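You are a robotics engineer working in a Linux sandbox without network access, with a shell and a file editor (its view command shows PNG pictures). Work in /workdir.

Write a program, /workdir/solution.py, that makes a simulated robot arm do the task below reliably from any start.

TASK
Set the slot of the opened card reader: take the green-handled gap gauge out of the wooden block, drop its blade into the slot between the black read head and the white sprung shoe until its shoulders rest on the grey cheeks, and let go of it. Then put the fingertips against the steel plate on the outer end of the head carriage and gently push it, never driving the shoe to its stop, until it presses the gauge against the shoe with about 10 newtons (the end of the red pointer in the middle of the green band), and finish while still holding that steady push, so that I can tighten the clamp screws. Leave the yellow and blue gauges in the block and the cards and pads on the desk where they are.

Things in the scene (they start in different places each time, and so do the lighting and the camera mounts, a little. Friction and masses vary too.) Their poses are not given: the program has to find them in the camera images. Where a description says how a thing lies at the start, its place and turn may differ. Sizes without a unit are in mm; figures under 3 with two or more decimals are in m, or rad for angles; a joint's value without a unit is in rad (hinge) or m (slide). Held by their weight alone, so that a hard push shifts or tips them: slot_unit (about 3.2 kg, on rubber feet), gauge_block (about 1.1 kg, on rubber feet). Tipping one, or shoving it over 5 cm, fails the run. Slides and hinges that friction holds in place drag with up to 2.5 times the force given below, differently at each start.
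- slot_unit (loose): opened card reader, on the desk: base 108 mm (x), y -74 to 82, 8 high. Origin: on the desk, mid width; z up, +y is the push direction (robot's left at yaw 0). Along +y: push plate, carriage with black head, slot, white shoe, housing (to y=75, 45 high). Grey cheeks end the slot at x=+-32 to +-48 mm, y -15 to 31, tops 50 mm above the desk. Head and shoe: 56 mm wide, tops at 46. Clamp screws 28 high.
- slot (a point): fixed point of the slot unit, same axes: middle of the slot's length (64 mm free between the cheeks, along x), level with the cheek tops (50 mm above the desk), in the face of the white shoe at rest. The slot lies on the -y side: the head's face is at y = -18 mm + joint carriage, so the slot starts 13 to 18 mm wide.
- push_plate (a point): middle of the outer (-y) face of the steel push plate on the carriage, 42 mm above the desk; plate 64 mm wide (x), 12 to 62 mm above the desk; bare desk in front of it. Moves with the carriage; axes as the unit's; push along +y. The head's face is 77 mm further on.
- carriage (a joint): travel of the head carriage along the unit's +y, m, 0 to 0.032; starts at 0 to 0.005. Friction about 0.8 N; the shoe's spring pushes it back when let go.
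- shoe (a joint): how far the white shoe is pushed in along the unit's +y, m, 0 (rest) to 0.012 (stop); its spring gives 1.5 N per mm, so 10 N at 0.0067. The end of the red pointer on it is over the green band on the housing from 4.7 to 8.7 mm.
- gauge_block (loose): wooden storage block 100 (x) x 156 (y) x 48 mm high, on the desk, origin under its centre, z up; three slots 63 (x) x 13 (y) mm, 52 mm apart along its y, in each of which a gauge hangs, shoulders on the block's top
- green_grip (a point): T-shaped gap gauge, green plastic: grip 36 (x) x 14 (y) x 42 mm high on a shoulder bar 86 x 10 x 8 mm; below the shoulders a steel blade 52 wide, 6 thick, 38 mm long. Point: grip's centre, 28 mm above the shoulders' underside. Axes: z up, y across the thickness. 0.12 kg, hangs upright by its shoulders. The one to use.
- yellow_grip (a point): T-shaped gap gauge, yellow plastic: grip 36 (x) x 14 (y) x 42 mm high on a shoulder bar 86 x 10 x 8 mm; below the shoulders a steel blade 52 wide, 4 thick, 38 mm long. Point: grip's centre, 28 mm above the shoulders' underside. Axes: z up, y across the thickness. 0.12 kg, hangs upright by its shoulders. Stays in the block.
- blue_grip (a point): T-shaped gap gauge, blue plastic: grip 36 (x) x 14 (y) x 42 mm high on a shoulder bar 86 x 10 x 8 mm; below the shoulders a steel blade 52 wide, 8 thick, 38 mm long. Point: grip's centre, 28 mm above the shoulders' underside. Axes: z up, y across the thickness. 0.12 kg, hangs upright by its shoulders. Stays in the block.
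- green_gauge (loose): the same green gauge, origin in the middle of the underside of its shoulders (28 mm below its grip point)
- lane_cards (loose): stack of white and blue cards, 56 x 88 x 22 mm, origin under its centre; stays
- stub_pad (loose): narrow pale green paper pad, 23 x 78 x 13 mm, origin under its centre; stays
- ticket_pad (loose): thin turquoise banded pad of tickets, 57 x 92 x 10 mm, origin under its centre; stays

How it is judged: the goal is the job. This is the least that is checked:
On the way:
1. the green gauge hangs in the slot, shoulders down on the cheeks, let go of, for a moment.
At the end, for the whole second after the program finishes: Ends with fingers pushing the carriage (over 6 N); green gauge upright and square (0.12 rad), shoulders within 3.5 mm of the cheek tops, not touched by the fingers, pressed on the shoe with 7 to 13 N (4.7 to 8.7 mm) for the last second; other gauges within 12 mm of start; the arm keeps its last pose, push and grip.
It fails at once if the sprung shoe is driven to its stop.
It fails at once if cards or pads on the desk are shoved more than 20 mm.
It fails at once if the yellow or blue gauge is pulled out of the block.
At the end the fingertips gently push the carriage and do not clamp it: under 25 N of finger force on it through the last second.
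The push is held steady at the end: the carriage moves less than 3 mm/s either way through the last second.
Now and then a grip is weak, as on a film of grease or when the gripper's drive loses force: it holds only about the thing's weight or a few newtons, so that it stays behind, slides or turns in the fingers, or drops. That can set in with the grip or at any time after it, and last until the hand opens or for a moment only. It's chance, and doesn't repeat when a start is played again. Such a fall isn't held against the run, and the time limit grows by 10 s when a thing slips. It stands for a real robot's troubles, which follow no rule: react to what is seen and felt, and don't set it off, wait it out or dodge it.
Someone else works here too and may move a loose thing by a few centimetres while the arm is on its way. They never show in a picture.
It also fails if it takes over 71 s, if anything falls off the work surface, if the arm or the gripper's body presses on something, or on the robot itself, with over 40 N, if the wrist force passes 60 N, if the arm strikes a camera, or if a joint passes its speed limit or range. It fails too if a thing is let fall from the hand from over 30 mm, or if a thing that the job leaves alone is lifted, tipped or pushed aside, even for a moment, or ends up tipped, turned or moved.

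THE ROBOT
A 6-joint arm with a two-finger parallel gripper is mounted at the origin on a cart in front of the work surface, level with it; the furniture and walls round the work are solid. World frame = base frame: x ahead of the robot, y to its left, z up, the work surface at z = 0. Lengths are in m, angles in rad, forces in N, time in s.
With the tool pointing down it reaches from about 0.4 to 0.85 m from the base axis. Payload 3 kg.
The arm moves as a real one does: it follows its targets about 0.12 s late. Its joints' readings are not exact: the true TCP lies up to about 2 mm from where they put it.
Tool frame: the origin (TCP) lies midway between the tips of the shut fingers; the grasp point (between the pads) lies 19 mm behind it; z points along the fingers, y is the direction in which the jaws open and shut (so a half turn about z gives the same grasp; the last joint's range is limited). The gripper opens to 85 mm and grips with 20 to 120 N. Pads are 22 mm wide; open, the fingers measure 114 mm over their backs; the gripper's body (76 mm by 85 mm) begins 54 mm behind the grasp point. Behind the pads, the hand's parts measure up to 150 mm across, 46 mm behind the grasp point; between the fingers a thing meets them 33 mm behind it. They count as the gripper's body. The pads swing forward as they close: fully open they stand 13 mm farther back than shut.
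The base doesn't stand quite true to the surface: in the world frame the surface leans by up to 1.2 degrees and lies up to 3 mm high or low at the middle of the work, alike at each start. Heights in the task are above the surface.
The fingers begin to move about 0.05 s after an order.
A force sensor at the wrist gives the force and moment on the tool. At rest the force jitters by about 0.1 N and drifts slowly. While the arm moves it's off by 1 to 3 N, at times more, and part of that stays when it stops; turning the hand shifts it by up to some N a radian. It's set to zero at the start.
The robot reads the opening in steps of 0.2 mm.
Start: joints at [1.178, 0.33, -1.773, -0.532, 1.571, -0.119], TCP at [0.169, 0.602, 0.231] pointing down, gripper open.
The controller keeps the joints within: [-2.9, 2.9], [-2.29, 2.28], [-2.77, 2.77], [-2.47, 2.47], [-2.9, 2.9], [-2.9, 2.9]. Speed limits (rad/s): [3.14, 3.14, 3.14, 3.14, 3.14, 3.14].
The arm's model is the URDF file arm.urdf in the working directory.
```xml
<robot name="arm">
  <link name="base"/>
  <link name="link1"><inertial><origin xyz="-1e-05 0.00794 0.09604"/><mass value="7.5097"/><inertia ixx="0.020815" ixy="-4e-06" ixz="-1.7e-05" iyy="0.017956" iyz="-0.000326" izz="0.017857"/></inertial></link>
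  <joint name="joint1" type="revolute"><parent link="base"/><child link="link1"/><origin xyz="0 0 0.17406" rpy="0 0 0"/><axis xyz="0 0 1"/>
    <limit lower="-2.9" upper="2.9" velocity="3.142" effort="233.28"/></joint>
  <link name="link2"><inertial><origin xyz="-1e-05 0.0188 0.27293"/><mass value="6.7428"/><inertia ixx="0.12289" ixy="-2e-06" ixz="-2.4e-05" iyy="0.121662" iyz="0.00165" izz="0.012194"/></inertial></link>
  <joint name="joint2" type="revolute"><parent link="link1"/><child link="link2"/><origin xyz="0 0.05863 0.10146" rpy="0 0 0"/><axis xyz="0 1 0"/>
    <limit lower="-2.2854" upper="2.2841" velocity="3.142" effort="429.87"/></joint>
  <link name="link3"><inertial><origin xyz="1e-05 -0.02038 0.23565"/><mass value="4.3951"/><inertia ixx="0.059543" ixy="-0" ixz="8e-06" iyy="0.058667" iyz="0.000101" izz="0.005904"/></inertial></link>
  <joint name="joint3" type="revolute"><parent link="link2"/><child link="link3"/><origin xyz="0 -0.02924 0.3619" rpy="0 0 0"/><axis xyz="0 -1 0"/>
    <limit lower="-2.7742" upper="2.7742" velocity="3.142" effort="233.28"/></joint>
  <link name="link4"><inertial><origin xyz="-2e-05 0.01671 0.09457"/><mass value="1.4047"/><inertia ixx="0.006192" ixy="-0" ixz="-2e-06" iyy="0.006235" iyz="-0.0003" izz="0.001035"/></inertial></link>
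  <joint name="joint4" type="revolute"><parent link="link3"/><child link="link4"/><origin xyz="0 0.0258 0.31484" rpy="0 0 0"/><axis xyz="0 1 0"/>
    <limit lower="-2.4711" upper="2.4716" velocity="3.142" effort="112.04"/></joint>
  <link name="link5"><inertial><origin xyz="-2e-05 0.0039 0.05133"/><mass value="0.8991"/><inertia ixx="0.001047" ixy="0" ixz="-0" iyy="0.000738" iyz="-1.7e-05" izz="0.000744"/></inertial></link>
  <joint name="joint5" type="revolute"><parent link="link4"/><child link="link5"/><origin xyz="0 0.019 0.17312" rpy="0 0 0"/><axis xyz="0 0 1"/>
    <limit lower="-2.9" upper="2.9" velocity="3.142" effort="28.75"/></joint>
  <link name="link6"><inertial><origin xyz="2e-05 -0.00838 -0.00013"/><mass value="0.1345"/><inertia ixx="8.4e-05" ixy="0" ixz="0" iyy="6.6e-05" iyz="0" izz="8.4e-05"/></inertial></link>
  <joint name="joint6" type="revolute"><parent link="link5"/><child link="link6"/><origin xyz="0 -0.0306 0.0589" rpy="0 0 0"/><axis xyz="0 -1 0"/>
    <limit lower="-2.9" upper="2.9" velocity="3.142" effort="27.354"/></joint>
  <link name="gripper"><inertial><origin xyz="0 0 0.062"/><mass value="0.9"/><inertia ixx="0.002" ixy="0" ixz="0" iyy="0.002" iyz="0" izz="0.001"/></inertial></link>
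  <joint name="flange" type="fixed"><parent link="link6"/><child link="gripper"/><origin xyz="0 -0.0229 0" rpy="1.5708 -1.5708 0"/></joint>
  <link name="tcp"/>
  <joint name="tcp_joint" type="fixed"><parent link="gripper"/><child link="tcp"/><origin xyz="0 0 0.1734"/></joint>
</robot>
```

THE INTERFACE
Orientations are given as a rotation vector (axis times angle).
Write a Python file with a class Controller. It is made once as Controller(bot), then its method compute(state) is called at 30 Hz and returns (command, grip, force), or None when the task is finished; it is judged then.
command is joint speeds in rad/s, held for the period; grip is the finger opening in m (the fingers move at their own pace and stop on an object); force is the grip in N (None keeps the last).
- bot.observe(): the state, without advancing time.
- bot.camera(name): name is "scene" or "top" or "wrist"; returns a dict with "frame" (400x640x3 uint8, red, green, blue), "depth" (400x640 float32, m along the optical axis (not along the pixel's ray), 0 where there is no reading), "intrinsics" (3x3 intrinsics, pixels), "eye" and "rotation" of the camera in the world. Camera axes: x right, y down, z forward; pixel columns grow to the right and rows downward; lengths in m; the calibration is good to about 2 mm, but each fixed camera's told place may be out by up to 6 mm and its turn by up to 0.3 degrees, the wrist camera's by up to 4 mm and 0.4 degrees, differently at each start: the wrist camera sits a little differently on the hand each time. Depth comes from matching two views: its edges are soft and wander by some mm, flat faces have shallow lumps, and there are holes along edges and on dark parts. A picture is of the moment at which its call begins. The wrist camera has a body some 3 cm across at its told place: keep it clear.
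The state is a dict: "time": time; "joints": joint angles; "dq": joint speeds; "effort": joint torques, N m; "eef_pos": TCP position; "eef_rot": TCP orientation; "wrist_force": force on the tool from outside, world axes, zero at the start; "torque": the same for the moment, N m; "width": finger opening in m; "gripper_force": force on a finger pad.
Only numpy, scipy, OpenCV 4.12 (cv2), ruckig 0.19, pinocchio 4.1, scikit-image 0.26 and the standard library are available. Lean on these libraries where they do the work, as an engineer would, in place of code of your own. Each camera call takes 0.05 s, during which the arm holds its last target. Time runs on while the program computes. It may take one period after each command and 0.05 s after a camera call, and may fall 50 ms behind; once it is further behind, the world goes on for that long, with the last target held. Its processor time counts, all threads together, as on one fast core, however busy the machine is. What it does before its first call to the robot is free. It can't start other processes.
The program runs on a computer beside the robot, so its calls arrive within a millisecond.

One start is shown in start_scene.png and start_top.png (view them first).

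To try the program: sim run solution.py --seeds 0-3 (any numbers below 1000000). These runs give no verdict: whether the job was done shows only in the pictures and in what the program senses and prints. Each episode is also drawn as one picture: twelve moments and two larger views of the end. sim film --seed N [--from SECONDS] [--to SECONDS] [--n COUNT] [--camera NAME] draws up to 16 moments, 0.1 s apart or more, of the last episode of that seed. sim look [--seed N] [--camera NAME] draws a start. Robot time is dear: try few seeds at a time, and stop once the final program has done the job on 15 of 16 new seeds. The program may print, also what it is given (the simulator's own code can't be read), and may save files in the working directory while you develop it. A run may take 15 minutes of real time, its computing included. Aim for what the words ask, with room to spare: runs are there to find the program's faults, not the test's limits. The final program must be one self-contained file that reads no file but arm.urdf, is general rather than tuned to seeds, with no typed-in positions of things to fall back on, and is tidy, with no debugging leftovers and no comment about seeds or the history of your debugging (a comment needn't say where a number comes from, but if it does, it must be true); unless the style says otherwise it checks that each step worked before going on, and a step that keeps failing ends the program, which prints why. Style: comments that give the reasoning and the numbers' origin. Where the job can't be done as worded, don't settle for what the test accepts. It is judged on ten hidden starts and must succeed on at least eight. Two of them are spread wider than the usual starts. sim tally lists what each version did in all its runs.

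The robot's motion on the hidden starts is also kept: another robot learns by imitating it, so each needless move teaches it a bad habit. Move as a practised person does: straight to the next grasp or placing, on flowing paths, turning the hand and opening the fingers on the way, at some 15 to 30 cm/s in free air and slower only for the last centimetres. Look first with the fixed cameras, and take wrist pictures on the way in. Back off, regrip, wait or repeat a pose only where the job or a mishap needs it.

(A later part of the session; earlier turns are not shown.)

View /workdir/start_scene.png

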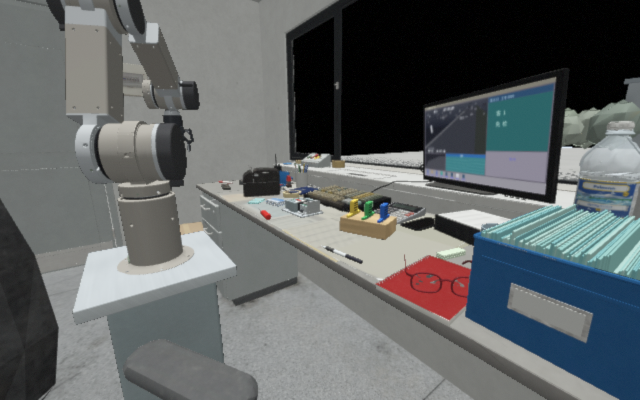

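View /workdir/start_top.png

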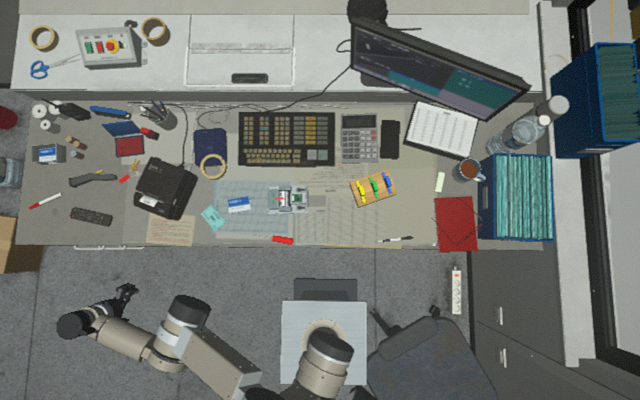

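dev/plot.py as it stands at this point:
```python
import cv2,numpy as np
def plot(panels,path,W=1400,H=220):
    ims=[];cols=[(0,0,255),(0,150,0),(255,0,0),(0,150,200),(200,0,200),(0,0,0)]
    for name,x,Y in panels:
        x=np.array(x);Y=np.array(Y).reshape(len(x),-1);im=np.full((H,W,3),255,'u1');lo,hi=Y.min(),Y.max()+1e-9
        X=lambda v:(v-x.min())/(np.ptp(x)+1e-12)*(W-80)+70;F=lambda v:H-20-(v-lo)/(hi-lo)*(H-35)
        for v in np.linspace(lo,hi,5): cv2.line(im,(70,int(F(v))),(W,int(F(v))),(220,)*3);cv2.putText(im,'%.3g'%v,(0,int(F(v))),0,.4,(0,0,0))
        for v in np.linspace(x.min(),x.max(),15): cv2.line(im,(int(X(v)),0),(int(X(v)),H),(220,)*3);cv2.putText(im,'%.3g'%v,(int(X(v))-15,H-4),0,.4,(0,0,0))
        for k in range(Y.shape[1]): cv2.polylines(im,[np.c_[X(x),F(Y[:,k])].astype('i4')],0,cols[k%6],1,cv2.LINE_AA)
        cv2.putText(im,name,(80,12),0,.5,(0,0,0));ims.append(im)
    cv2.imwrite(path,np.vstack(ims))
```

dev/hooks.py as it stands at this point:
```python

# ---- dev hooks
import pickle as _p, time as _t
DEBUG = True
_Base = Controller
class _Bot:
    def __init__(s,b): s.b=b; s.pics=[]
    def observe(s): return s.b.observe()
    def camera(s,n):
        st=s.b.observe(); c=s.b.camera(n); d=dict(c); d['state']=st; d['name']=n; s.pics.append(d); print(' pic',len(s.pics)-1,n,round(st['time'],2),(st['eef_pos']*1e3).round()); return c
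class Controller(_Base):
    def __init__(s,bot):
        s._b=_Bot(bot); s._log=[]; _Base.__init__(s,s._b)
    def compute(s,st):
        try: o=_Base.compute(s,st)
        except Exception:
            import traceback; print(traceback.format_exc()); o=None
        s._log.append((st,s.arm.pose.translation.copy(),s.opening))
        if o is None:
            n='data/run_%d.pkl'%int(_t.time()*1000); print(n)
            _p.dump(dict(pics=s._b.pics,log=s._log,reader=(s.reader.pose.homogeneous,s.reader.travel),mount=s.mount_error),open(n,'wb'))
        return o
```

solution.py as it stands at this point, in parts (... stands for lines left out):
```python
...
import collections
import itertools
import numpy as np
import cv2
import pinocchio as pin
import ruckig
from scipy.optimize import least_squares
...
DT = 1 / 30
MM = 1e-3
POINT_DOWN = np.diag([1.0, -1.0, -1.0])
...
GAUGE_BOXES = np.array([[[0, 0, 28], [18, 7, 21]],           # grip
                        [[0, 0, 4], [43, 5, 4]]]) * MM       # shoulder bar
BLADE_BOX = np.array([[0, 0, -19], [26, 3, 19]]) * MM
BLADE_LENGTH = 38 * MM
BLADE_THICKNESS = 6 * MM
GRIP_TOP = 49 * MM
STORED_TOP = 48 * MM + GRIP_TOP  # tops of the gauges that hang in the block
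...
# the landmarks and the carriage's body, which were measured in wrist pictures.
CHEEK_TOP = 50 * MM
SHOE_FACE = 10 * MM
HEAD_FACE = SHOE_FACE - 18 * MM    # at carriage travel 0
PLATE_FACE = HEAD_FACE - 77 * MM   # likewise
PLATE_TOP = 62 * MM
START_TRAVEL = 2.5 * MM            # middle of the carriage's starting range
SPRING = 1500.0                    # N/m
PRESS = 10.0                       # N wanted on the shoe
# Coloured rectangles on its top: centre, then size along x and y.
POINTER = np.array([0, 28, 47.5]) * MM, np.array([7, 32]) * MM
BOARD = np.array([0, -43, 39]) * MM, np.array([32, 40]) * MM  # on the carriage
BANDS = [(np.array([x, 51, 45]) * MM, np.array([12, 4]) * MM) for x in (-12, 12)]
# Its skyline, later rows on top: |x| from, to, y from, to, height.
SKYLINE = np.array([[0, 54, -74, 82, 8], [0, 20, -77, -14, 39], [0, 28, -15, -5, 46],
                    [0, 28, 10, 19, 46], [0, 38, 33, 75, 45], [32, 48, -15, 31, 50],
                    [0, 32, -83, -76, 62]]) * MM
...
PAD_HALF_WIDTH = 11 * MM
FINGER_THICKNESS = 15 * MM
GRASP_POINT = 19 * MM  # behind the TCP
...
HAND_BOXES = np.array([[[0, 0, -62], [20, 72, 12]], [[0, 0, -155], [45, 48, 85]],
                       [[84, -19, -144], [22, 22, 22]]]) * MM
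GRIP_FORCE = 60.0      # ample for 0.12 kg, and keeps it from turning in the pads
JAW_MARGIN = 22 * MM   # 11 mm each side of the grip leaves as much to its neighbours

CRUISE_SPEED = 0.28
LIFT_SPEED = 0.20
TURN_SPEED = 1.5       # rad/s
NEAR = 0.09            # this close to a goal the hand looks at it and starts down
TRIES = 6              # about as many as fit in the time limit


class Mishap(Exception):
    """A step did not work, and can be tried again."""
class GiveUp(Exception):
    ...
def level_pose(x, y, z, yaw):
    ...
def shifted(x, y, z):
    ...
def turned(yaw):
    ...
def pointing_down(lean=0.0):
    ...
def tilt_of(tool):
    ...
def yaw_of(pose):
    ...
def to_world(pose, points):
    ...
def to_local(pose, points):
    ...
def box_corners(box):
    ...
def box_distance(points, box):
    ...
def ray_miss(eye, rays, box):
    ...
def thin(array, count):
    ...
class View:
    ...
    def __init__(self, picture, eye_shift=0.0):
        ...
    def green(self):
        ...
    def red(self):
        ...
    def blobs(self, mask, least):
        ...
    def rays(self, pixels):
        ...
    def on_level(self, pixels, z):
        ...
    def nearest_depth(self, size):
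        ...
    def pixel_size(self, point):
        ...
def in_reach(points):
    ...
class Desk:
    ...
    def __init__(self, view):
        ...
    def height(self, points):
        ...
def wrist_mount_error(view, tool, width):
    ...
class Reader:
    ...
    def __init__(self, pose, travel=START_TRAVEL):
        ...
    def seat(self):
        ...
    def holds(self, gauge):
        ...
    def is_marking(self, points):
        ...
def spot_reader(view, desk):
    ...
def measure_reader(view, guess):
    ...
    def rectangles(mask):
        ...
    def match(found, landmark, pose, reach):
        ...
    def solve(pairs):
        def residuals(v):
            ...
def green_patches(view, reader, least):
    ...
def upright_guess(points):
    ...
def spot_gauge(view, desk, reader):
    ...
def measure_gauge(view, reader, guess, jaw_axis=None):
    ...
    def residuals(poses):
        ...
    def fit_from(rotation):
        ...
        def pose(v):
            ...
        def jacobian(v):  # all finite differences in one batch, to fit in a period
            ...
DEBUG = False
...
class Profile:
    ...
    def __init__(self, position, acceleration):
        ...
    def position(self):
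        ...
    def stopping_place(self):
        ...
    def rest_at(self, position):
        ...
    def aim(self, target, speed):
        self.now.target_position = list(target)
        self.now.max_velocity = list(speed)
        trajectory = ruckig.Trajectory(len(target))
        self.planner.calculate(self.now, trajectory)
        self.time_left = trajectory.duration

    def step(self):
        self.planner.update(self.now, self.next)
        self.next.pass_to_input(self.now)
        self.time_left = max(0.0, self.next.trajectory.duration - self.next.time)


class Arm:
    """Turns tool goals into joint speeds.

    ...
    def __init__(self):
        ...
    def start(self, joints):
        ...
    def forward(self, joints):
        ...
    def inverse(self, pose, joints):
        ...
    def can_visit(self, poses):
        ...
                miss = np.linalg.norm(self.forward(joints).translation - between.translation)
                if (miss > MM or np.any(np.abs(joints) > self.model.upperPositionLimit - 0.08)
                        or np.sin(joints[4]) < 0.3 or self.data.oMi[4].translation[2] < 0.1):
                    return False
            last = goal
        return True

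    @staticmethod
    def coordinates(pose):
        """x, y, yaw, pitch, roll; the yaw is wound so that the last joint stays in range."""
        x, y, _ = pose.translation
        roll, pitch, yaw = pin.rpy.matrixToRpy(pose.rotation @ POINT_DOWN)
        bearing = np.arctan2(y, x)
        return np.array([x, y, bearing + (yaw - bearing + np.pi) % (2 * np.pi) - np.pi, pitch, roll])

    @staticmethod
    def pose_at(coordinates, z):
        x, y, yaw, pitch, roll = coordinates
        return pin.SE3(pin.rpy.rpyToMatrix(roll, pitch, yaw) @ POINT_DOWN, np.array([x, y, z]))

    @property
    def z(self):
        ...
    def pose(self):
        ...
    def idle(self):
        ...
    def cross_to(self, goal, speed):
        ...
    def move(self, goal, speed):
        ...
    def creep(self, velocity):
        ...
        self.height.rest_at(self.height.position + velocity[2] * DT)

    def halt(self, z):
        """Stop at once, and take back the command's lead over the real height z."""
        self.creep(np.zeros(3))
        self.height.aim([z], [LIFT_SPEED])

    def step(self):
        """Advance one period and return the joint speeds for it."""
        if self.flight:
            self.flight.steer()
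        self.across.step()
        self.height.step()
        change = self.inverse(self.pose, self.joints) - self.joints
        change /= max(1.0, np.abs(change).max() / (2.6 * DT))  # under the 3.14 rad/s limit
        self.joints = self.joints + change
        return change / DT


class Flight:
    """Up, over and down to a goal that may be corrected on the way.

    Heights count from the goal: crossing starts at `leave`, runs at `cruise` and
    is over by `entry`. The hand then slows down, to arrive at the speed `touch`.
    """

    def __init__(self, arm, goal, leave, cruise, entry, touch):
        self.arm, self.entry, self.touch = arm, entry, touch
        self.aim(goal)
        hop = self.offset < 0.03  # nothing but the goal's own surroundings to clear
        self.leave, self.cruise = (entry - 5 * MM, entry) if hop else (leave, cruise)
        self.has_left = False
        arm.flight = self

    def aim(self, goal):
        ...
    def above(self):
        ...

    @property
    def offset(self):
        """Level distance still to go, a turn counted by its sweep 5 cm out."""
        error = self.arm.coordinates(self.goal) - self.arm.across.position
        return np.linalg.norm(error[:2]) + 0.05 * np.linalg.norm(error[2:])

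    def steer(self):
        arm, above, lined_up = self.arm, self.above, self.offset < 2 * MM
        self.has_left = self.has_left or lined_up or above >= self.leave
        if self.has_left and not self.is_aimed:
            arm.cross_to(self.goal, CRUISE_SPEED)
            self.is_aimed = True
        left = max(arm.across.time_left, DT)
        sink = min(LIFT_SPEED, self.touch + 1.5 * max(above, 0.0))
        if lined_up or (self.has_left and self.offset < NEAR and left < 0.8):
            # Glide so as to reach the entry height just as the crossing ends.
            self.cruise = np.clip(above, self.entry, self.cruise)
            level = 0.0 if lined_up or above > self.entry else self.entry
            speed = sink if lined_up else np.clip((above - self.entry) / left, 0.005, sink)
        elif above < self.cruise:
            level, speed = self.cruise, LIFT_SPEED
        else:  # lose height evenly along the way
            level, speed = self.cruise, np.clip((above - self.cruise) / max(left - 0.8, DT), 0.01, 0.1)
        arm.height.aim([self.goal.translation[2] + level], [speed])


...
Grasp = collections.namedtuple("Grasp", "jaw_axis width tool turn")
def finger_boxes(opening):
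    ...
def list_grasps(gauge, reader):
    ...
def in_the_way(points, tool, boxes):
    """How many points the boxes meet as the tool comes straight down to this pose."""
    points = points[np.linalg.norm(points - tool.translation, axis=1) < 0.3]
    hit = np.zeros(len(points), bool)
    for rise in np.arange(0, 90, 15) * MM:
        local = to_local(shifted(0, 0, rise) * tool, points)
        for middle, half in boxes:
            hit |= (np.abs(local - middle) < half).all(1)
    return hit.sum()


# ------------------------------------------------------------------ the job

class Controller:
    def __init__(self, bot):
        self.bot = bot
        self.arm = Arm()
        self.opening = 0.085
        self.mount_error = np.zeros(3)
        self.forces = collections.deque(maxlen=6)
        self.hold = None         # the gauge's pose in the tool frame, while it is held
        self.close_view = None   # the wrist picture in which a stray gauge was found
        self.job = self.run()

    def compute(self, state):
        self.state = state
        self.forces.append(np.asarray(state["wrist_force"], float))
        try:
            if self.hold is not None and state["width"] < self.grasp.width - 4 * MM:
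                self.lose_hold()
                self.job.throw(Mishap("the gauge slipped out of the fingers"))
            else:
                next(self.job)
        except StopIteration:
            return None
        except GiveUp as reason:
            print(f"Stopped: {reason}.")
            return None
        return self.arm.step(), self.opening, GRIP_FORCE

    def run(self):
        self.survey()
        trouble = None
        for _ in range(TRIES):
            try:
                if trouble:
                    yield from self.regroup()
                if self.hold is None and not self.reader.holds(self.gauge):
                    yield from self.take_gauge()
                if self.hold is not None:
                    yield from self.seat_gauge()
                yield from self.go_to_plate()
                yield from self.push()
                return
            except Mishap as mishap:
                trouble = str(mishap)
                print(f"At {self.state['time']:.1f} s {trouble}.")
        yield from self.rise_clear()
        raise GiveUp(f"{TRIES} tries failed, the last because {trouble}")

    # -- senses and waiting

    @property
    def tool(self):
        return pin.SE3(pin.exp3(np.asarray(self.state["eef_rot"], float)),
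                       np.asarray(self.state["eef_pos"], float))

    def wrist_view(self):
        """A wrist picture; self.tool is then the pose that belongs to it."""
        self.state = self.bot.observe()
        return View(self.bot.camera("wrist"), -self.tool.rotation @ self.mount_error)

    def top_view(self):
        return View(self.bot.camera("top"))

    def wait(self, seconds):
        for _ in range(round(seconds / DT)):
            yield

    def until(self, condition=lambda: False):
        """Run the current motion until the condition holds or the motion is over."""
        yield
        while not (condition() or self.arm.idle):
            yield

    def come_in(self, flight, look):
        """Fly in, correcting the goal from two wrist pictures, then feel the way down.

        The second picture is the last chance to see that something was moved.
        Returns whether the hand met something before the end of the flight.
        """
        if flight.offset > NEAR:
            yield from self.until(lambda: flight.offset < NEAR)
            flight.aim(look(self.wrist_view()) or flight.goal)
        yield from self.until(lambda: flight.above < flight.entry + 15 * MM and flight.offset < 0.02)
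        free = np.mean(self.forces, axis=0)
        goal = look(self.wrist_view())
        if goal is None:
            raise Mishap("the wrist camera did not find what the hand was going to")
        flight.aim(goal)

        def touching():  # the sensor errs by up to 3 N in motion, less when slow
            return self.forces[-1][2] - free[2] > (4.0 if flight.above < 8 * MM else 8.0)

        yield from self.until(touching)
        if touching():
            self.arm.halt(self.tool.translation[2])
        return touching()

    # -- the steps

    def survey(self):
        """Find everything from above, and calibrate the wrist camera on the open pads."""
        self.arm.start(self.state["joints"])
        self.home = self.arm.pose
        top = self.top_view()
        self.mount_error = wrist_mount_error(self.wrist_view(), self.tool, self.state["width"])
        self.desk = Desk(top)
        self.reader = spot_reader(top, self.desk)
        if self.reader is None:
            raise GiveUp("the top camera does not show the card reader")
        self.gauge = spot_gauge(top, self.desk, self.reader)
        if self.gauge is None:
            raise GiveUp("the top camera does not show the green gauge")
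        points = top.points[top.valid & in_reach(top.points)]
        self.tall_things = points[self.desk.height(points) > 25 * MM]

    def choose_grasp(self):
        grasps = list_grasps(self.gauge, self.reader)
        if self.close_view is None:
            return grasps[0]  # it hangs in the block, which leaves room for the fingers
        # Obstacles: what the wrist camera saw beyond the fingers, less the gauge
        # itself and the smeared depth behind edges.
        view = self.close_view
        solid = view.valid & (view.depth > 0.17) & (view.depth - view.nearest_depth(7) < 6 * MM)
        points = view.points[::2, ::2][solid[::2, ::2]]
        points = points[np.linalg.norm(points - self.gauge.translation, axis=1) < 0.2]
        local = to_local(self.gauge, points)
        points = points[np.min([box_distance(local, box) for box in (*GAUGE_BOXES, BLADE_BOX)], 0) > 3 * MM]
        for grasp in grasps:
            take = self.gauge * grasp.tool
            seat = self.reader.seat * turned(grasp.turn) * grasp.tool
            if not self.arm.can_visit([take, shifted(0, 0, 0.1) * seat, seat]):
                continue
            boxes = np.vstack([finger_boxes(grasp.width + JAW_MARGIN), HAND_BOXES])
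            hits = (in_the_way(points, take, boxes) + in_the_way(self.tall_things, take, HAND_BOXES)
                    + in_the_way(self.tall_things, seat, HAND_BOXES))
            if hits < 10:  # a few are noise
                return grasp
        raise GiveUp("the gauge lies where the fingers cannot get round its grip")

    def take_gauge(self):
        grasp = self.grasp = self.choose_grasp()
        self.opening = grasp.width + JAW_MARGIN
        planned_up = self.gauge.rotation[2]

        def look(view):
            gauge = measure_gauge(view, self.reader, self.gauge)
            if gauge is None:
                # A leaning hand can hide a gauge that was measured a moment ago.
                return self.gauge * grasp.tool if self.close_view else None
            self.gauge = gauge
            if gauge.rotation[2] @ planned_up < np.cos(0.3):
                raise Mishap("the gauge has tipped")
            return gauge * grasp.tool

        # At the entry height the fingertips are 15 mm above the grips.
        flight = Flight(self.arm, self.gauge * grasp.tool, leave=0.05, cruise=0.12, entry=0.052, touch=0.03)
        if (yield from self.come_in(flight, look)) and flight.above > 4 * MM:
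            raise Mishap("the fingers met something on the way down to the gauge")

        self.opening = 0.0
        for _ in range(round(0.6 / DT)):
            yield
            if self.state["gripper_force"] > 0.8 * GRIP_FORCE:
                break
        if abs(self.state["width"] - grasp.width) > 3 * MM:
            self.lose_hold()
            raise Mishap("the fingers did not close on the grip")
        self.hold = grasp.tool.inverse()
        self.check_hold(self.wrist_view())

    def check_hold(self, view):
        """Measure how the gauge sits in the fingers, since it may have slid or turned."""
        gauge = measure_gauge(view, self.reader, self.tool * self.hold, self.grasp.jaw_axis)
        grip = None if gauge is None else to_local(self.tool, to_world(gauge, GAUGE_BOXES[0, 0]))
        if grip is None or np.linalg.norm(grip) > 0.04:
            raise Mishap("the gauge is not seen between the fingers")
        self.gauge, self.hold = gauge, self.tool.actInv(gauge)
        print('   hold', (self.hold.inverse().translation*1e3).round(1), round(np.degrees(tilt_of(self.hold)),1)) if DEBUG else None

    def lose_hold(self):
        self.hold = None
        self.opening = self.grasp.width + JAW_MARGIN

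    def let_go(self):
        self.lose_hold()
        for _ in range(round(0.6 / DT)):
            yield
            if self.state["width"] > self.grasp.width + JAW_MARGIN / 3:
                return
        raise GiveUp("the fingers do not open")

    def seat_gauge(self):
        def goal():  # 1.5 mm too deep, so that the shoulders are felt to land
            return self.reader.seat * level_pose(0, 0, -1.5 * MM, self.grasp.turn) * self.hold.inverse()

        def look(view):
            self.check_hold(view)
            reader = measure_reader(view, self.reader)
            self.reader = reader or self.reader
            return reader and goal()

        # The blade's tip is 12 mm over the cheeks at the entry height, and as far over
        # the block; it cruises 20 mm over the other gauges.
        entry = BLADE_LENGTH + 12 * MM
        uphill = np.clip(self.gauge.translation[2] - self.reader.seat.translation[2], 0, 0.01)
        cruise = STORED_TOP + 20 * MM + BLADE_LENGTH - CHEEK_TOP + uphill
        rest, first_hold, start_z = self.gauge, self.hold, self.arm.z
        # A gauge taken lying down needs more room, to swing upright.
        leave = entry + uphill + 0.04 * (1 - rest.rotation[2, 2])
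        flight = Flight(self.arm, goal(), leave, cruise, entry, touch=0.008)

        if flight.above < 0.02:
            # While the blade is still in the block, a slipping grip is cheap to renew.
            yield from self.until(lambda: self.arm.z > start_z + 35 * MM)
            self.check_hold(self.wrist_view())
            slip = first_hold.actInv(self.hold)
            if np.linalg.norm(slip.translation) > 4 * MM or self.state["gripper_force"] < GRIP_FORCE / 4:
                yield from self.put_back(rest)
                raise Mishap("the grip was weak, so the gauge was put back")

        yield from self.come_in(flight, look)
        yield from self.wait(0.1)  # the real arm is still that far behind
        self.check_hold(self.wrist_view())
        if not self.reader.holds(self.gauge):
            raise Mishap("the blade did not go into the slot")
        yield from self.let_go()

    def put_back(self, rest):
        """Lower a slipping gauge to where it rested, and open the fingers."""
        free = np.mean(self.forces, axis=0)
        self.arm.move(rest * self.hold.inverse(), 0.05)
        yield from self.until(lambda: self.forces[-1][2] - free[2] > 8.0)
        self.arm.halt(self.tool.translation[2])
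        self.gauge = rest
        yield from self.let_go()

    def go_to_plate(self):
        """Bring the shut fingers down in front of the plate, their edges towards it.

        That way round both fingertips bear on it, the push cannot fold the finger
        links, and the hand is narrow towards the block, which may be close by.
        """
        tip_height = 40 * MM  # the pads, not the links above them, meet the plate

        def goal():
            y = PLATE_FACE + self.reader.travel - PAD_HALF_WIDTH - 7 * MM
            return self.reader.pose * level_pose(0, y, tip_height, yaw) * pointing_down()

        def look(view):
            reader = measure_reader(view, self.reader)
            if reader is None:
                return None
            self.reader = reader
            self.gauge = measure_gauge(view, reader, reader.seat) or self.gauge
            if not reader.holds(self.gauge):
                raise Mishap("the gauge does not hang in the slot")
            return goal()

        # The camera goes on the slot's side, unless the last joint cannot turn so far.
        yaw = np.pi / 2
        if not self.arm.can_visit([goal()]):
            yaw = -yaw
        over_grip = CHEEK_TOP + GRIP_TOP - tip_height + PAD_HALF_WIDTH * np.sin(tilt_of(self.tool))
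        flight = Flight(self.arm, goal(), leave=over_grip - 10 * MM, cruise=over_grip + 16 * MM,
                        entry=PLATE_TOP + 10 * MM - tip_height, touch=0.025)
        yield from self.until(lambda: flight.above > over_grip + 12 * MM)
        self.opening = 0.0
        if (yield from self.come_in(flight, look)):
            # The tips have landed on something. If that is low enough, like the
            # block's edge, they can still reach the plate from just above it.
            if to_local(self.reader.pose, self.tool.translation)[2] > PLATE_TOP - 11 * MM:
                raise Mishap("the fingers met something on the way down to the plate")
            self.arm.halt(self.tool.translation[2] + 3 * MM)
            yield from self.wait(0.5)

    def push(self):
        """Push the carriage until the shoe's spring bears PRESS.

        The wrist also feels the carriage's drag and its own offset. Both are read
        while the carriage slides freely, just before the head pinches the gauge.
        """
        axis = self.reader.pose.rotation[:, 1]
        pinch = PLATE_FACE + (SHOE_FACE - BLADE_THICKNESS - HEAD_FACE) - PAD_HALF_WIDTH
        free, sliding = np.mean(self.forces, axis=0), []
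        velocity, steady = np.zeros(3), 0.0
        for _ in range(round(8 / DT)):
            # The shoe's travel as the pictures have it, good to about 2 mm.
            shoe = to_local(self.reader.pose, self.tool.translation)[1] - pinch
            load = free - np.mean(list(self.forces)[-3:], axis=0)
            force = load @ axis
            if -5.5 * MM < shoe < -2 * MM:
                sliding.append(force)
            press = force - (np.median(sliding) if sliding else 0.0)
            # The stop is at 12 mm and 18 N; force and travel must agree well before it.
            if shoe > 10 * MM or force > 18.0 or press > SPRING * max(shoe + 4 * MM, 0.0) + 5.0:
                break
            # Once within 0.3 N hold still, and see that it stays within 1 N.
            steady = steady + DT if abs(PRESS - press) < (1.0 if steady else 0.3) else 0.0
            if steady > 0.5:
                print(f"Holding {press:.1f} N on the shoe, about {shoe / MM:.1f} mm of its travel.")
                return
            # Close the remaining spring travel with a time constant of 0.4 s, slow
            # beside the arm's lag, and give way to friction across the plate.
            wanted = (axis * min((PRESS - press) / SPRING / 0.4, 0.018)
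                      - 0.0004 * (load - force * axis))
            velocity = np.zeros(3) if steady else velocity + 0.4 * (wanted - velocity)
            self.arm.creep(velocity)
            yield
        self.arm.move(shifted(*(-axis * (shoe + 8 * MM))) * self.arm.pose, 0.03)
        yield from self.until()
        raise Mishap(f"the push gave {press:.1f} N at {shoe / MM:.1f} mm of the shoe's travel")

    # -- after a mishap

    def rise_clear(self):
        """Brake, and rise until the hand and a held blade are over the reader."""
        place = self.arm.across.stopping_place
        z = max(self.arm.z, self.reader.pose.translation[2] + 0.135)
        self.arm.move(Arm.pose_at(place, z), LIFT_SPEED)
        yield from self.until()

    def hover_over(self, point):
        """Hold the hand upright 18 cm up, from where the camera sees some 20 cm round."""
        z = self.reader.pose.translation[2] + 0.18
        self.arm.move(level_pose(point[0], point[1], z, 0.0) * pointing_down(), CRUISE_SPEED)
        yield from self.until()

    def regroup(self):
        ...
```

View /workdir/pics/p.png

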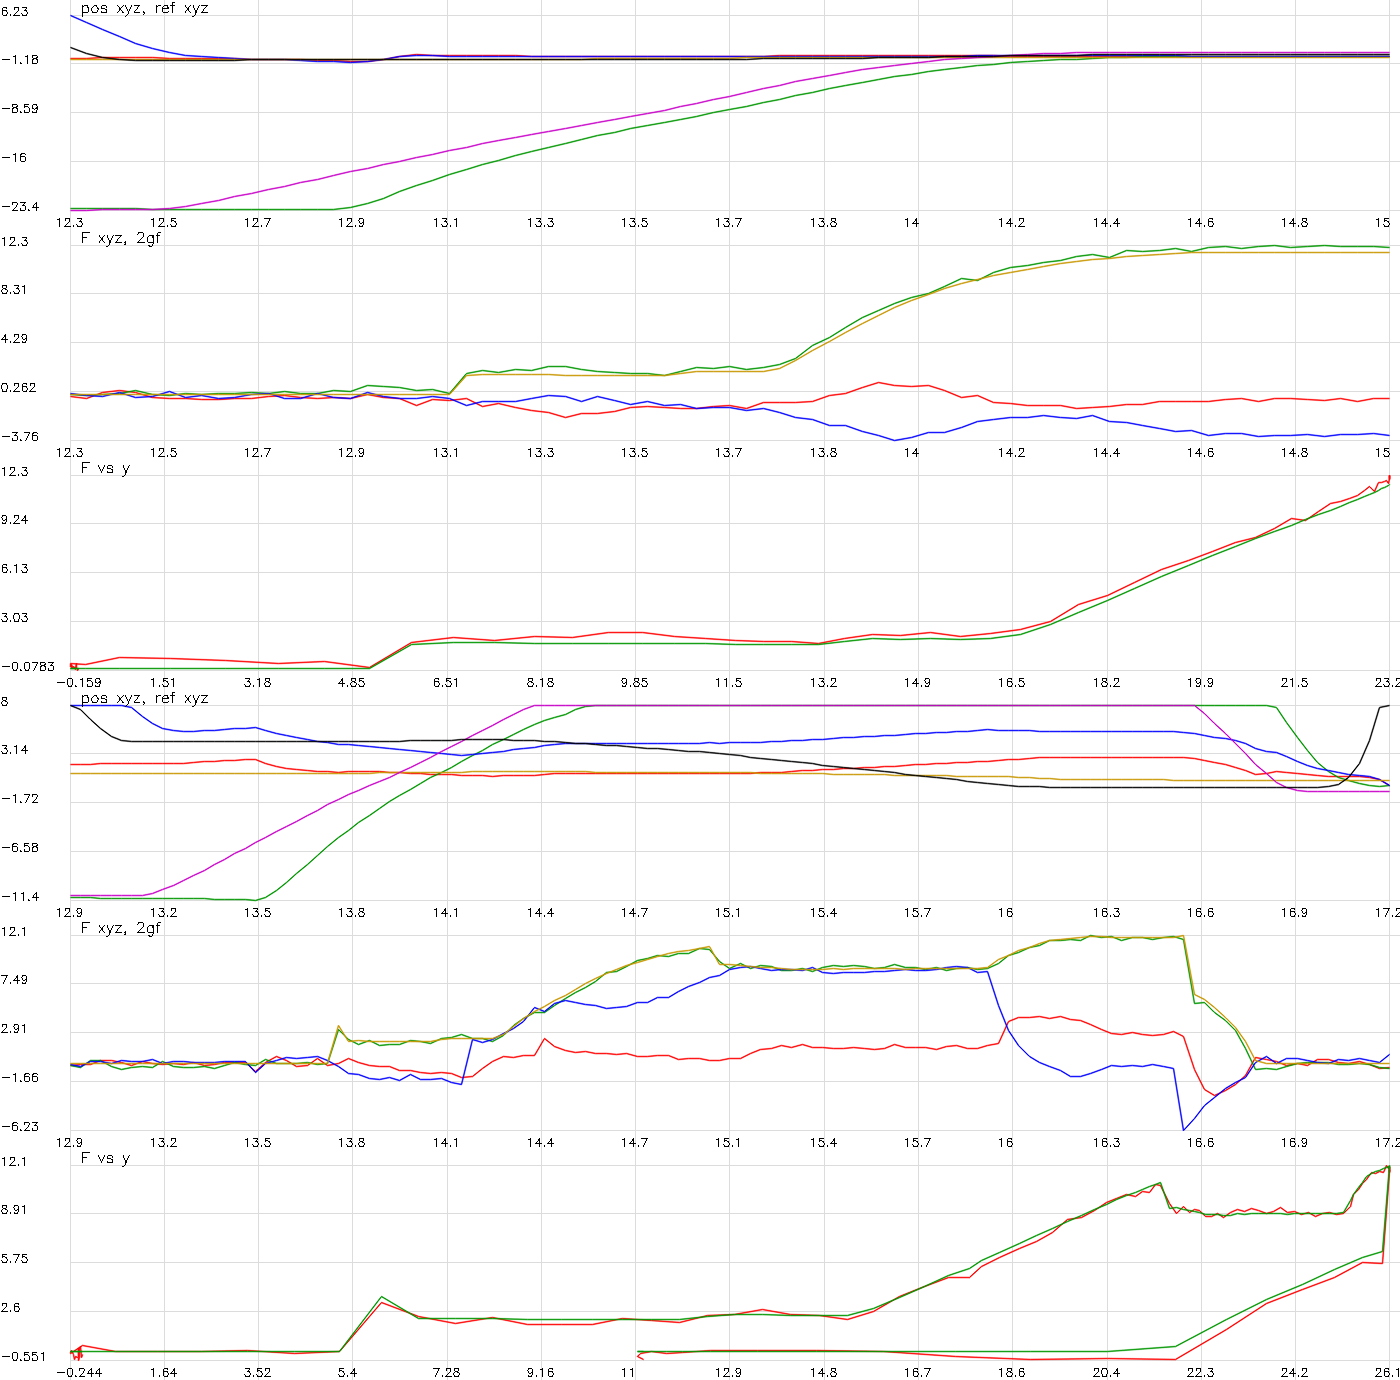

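```bash
cd /workdir; cat > dev/id.py <<'E'
import sys,pickle,glob;sys.path.insert(0,'dev')
from plot import *
pics,log=pickle.load(open(sorted(glob.glob('data/survey*'))[0],'rb'))
t=np.array([l[0]['time'] for l in log]);q=np.array([l[0]['joints'] for l in log]);r=np.array([l[1] for l in log]);dq=np.array([l[0]['dq'] for l in log]);ef=np.array([l[0]['effort'] for l in log])
r=np.vstack([r[:1],r[:-1]])
rd=np.c_[[np.interp(t-.12,t,r[:,j]) for j in range(6)]].T
m=(t<11.8)
plot([(f'j{j+1}: err mrad (delay .12), dq*10',t[m],np.c_[1e3*(rd-q)[m,j],(10*dq[m,j]).clip(-5,5)]) for j in (0,1,2,3,5)]+[('effort1',t[m],ef[m,0])],'pics/p.png')
E
python3 dev/id.py
```

View /workdir/pics/p.png

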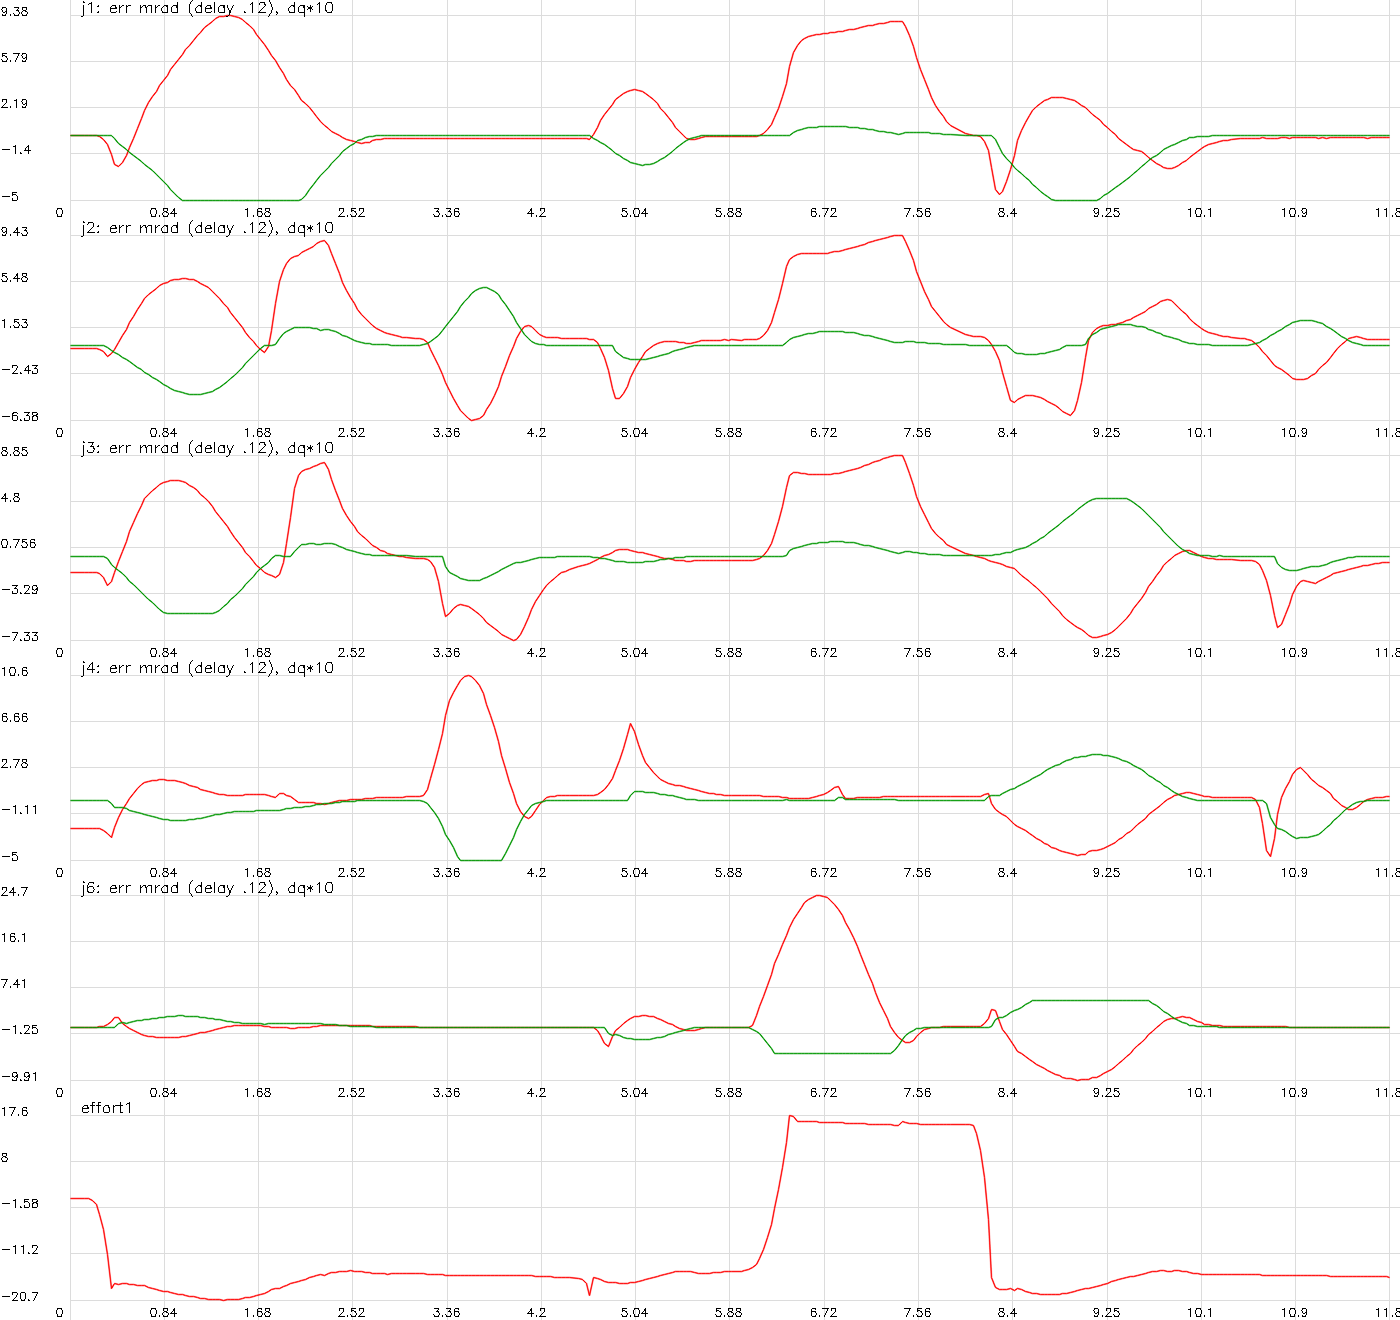

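```bash
cd /workdir; cat > dev/id2.py <<'E'
import sys,pickle,glob;sys.path.insert(0,'dev')
from plot import *
P=[]
for f,a,b in zip(sys.argv[1::3],sys.argv[2::3],sys.argv[3::3]):
    d=pickle.load(open(f,'rb'));log=d['log'];R=d['reader'][0][:3,:3]
    t=np.array([l[0]['time'] for l in log]);p=np.array([l[0]['eef_pos'] for l in log])@R*1e3;r=np.array([l[1] for l in log])@R*1e3
    rd=np.c_[[np.interp(t-.14,t,r[:,j]) for j in range(3)]].T;m=(t>float(a))&(t<float(b))
    P+=[('err in unit axes',t[m],(p-rd)[m].clip(-6,6)),('z',t[m],p[m,2])]
plot(P,'pics/p.png',H=230)
E
python3 dev/id2.py data/run_1799219230570.pkl 3 15 data/run_1799219276903.pkl 3.5 15.5 data/run_1799219270800.pkl 7 19
```

View /workdir/pics/p.png

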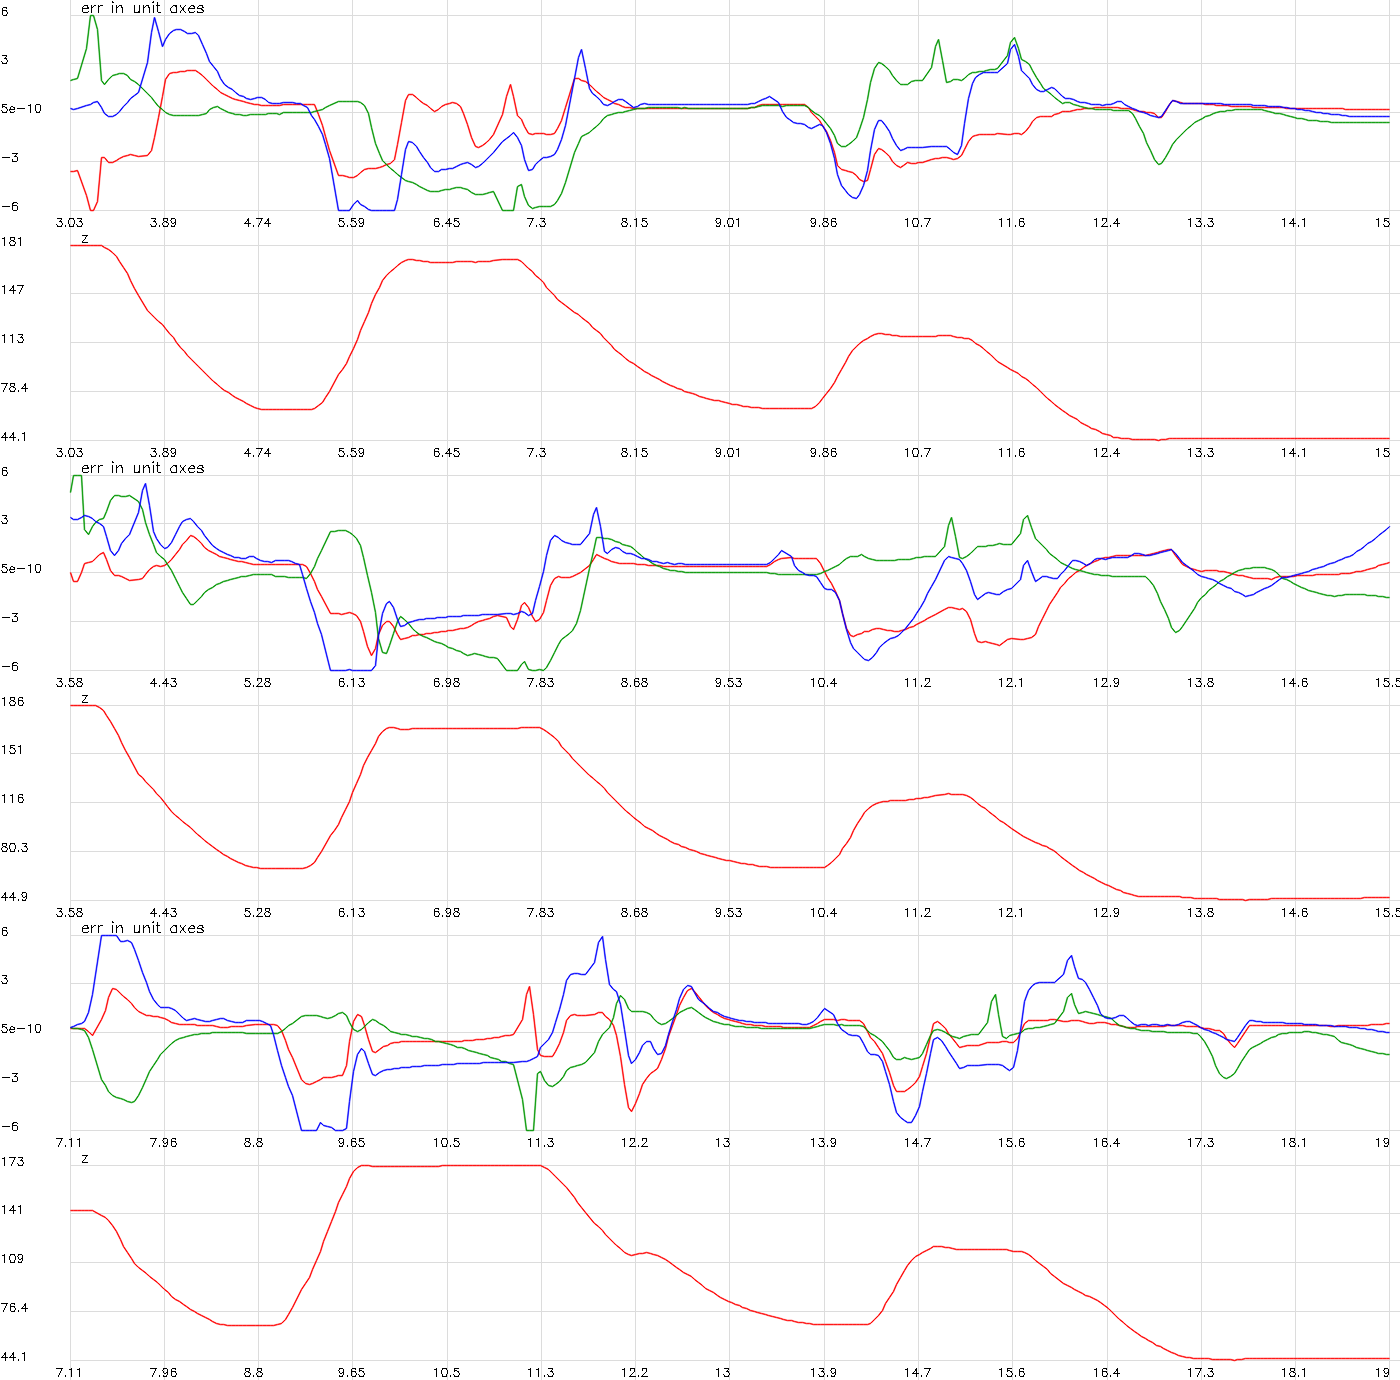

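```bash
cd /workdir; python3 - <<'E'
s=open('solution.py').read()
def rep(a,b):
    global s
    assert s.count(a)==1,(a,s.count(a));s=s.replace(a,b)
rep('''    @staticmethod
    def coordinates''','''    def level_slope(self, pose, direction):
        """How steeply a move from this pose must sink for the shoulder joint not to run back."""
        joints = self.inverse(pose, self.inverse(pose, self.joints))
        along, down = (self.inverse(shifted(*step * MM) * pose, joints)[1] - joints[1]
                       for step in (direction, np.array([0, 0, -1])))
        return max(0.0, -along / down)

    @staticmethod
    def coordinates''')
rep('''    def step(self):
        """Advance one period and return the joint speeds for it."""
        if self.flight:
            self.flight.steer()''','''    def step(self, real_position):
        """Advance one period and return the joint speeds for it."""
        if self.flight:
            self.flight.steer(real_position)''')
rep("self.arm.step(), self.opening",'self.arm.step(self.tool.translation), self.opening')
rep('''    is over by `entry`. The hand then slows down, to arrive at the speed `touch`.
    """

    def __init__(self, arm, goal, leave, cruise, entry, touch):
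        self.arm, self.entry, self.touch = arm, entry, touch''','''    is over by `entry`. Below that the hand goes on once it is really within `play`
    of the line, and slows down to arrive at the speed `touch`.
    """

    def __init__(self, arm, goal, leave, cruise, entry, play, touch):
        self.arm, self.entry, self.play, self.touch = arm, entry, play, touch''')
rep("    def steer(self):","    def steer(self, real_position):")
rep('''        sink = min(LIFT_SPEED, self.touch + 1.5 * max(above, 0.0))
''','''        sink = min(LIFT_SPEED, ENTRY_SPEED + 2.0 * max(above - self.entry, 0.0),
                   self.touch + 2.5 * max(above, 0.0))
        # Joint friction leaves the real hand some mm aside for a moment after a crossing.
        aside = np.linalg.norm((real_position - self.goal.translation)[:2])
        if aside > self.play and above > self.entry - 15 * MM:
            sink = np.clip(6.0 * (above - self.entry + 11 * MM), 0.002, sink)
''')
rep("speed = sink if lined_up else np.clip((above - self.entry) / left, 0.005, sink)","speed = sink if lined_up else min(max((above - self.entry) / left, 0.005), sink)")
rep("TURN_SPEED = 1.5 ","ENTRY_SPEED = 0.07     # a knock at this speed stays under the 60 N limit\nTURN_SPEED = 1.5 ")
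rep("leave=0.05, cruise=0.12, entry=0.052, touch=0.03)","leave=0.05, cruise=0.12, entry=0.052,\n                        play=6 * MM, touch=0.025)")
rep("entry, touch=0.008)","entry, play=2.5 * MM, touch=0.008)")
rep('''        free = np.mean(self.forces, axis=0)
        self.arm.move(rest''','''        free = np.mean(self.forces, axis=0)
        self.arm.halt(self.arm.z)  # braking gently would draw the blade out
        self.arm.move(rest''')
a=s.index("        tip_height = 40 * MM");b=s.index("        def look(view):\n            reader = measure_reader(view, self.reader)\n            if reader is None")
s=s[:a]+'''        yaw, tip_height = np.pi / 2, 38 * MM  # the pads, not the links above them, meet the plate

        def goal():
            y = PLATE_FACE + self.reader.travel - PAD_HALF_WIDTH - 7 * MM
            return self.reader.pose * level_pose(0, y, tip_height, yaw) * pointing_down()

'''+s[b:]
rep('''        yaw = np.pi / 2
        if not self.arm.can_visit([goal()]):
            yaw = -yaw
''','''        if not self.arm.can_visit([goal()]):
            yaw = -yaw
        # The push sinks as it goes (see there), so start higher by most of that.
        self.push_slope = min(self.arm.level_slope(goal(), self.reader.pose.rotation[:, 1]) + 0.15, 0.8)
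        tip_height += self.push_slope * 16 * MM
''')
rep("entry=PLATE_TOP + 10 * MM - tip_height, touch=0.025)","entry=PLATE_TOP + 12 * MM - tip_height, play=4 * MM, touch=0.025)")
a=s.index("    def push(self)");b=s.index("    # -- after a mishap")
s=s[:a]+'''    def push(self):
        """Push the carriage until the shoe's spring bears PRESS.

        The wrist also feels the carriage's drag and its own offset. Both are read
        while the carriage slides freely, just before the head pinches the gauge.

        The rubber feet only just hold this push, and pads that creep up the plate
        lift the reader enough to let it slide. So the tips bear down a little, on a
        slope that keeps the shoulder joint going one way: on reversing it sticks
        for some 4 mm and then catches up.
        """
        axis = self.reader.pose.rotation[:, 1]
        pinch = PLATE_FACE + PINCH_TRAVEL - PAD_HALF_WIDTH
        free = np.mean(self.forces, axis=0)
        velocity, steady = np.zeros(3), 0.0
        for _ in range(round(8 / DT)):
            # The shoe's travel as the pictures have it, good to about 2 mm.
            shoe = to_local(self.reader.pose, self.tool.translation)[1] - pinch
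            load = free - np.mean(list(self.forces)[-3:], axis=0)  # on the plate
            force = load @ axis
            if max(-6.5 * MM, self.reader.travel - PINCH_TRAVEL) < shoe < -2.5 * MM:
                self.drag.append(force)
            press = force - (np.median(self.drag) if self.drag else 0.0)
            # The stop takes 18 N on the shoe. Travel without force means that the
            # reader slides; force without travel, that something else is in the way.
            if force > 16.0 or shoe > 13 * MM or press > SPRING * max(shoe + 4 * MM, 0.0) + 4.0:
                break
            # Once within 0.3 N hold still, and see that it stays within 1 N.
            steady = steady + DT if abs(PRESS - press) < (1.0 if steady else 0.3) else 0.0
            if steady > 0.5:
                print(f"Holding {press:.1f} N on the shoe, about {shoe / MM:.1f} mm of its travel.")
                return
            # Close the spring's remaining travel with a time constant of 0.4 s, which
            # is slow beside the arm's lag. Sink faster while bearing down too little.
            ahead = min((PRESS - press) / SPRING / 0.4, 0.018)
            sink = self.push_slope * max(ahead, 0.0) + np.clip(0.001 * (0.3 * force + load[2]), 0.0, 0.006)
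            wanted = axis * ahead - [0.0, 0.0, sink]
            velocity = np.zeros(3) if steady else velocity + 0.4 * (wanted - velocity)
            self.arm.creep(velocity)
            yield
        self.arm.move(shifted(*(-axis * max(shoe + 8 * MM, 5 * MM))) * self.arm.pose, 0.03)
        # The spring brings the carriage back only as far as the pinch.
        self.reader.travel = np.clip(PINCH_TRAVEL + shoe, self.reader.travel, PINCH_TRAVEL)
        yield from self.until()
        raise Mishap(f"the push gave {press:.1f} N at {shoe / MM:.1f} mm of the shoe's travel")

'''+s[b:]
rep("SPRING = 1500.0 ","PINCH_TRAVEL = SHOE_FACE - BLADE_THICKNESS - HEAD_FACE  # head, blade and shoe just touch\nSPRING = 1500.0 ")
rep("        self.job = self.run()","        self.drag = []           # push forces read while the carriage slid freely\n        self.job = self.run()")
open('solution.py','w').write(s)
h=open('dev/hooks.py').read()
h=h.replace("            n='data/run","""            try:
                r=s.reader;v=s.wrist_view();r2=measure_reader(v,r);sh=r.pose.actInv(r2.pose).translation[1]+r2.travel-PINCH_TRAVEL
                g=measure_gauge(v,r,r.seat);F=r.pose.rotation.T@(np.mean([l[0]['wrist_force'] for l in s._log[-110:-100]],0)-np.mean(s.forces,0))
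                print('END t=%.1f shoe by camera %.1f; gauge %s; load %s; 2gf %.1f; slope %.2f drag %.1f tipz %.1f'%(st['time'],sh*1e3,None if g is None else (r.pose.actInv(g).translation*1e3).round(1),F.round(1),2*st['gripper_force'],s.push_slope,np.median(s.drag),1e3*to_local(r.pose,s.tool.translation)[2]))
            except Exception as e: print('END',repr(e))
            n='data/run""")
open('dev/hooks.py','w').write(h)
E
cat > dev/go.sh <<'E'
cat solution.py dev/hooks.py $2 > dev/dbg.py; sim run dev/dbg.py --seeds $1 > dev/last.txt; cat dev/last.txt >> dev/all.txt; grep -v '   lm\| pic \|   gauge \|   hold\|   reader\|drawn\|printed' dev/last.txt
E
bash dev/go.sh 1-6
```

```text
seed 1: ran (21.07 s, 0.05 s of it while the program computed)
  peaks (forces smoothed over 0.04 s; joint_speed as a share of its limit): {'wrist_N': 49.9, 'joint_speed': 0.53}
    At 6.9 s the grip was weak, so the gauge was put back.
    Holding 9.9 N on the shoe, about 5.8 mm of its travel.
    END t=19.7 shoe by camera 6.8; gauge [ 1.4 12.5 49.6]; load [  3.   12.2 -11.4]; 2gf 12.0; slope 0.24 drag 2.4 tipz 37.7
    data/run_1799219641627.pkl
seed 2: ran (17.43 s, 0.07 s of it while the program computed)
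  peaks (forces smoothed over 0.04 s; joint_speed as a share of its limit): {'wrist_N': 16.59, 'joint_speed': 0.53}; upsets: ['slot_unit was moved 19 mm at 8.3 s']
    Holding 10.3 N on the shoe, about 5.8 mm of its travel.
    END t=16.0 shoe by camera 7.1; gauge [ 1.5 12.8 50.3]; load [  3.9  11.1 -11.5]; 2gf 11.5; slope 0.15 drag 1.1 tipz 37.9
    data/run_1799219611407.pkl
seed 3: ran (16.28 s, 0.12 s of it while the program computed)
  peaks (forces smoothed over 0.04 s; joint_speed as a share of its limit): {'wrist_N': 18.4, 'joint_speed': 0.54}; upsets: ['slot_unit was moved 25 mm at 2.2 s']
    Holding 10.0 N on the shoe, about 5.9 mm of its travel.
    END t=14.8 shoe by camera 7.0; gauge [ 1.7 12.5 49.8]; load [  4.7  12.4 -12.9]; 2gf 12.3; slope 0.19 drag 2.1 tipz 38.2
    data/run_1799219600727.pkl
seed 4: ran (17.53 s)
  peaks (forces smoothed over 0.04 s; joint_speed as a share of its limit): {'wrist_N': 17.88, 'joint_speed': 0.52}
    Holding 10.3 N on the shoe, about 5.5 mm of its travel.
    END t=16.2 shoe by camera 6.6; gauge [ 0.9 12.6 50.3]; load [  3.9  12.7 -12.6]; 2gf 12.1; slope 0.15 drag 1.9 tipz 38.0
    data/run_1799219603833.pkl
seed 5: ran (15.57 s)
  peaks (forces smoothed over 0.04 s; joint_speed as a share of its limit): {'wrist_N': 16.35, 'joint_speed': 0.52}
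    Holding 9.9 N on the shoe, about 5.1 mm of its travel.
    END t=14.2 shoe by camera 6.2; gauge [ 1.  12.4 50.2]; load [  2.9  12.3 -10.2]; 2gf 11.8; slope 0.34 drag 2.2 tipz 37.0
    data/run_1799219644004.pkl
seed 6: ran (16.5 s)
  peaks (forces smoothed over 0.04 s; joint_speed as a share of its limit): {'wrist_N': 18.25, 'joint_speed': 0.54}
    Holding 10.2 N on the shoe, about 5.8 mm of its travel.
    END t=15.2 shoe by camera 7.0; gauge [ 1.7 12.6 50.2]; load [  7.6  12.4 -11.1]; 2gf 12.4; slope 0.15 drag 2.1 tipz 37.3
    data/run_1799219644779.pkl
6 run
```

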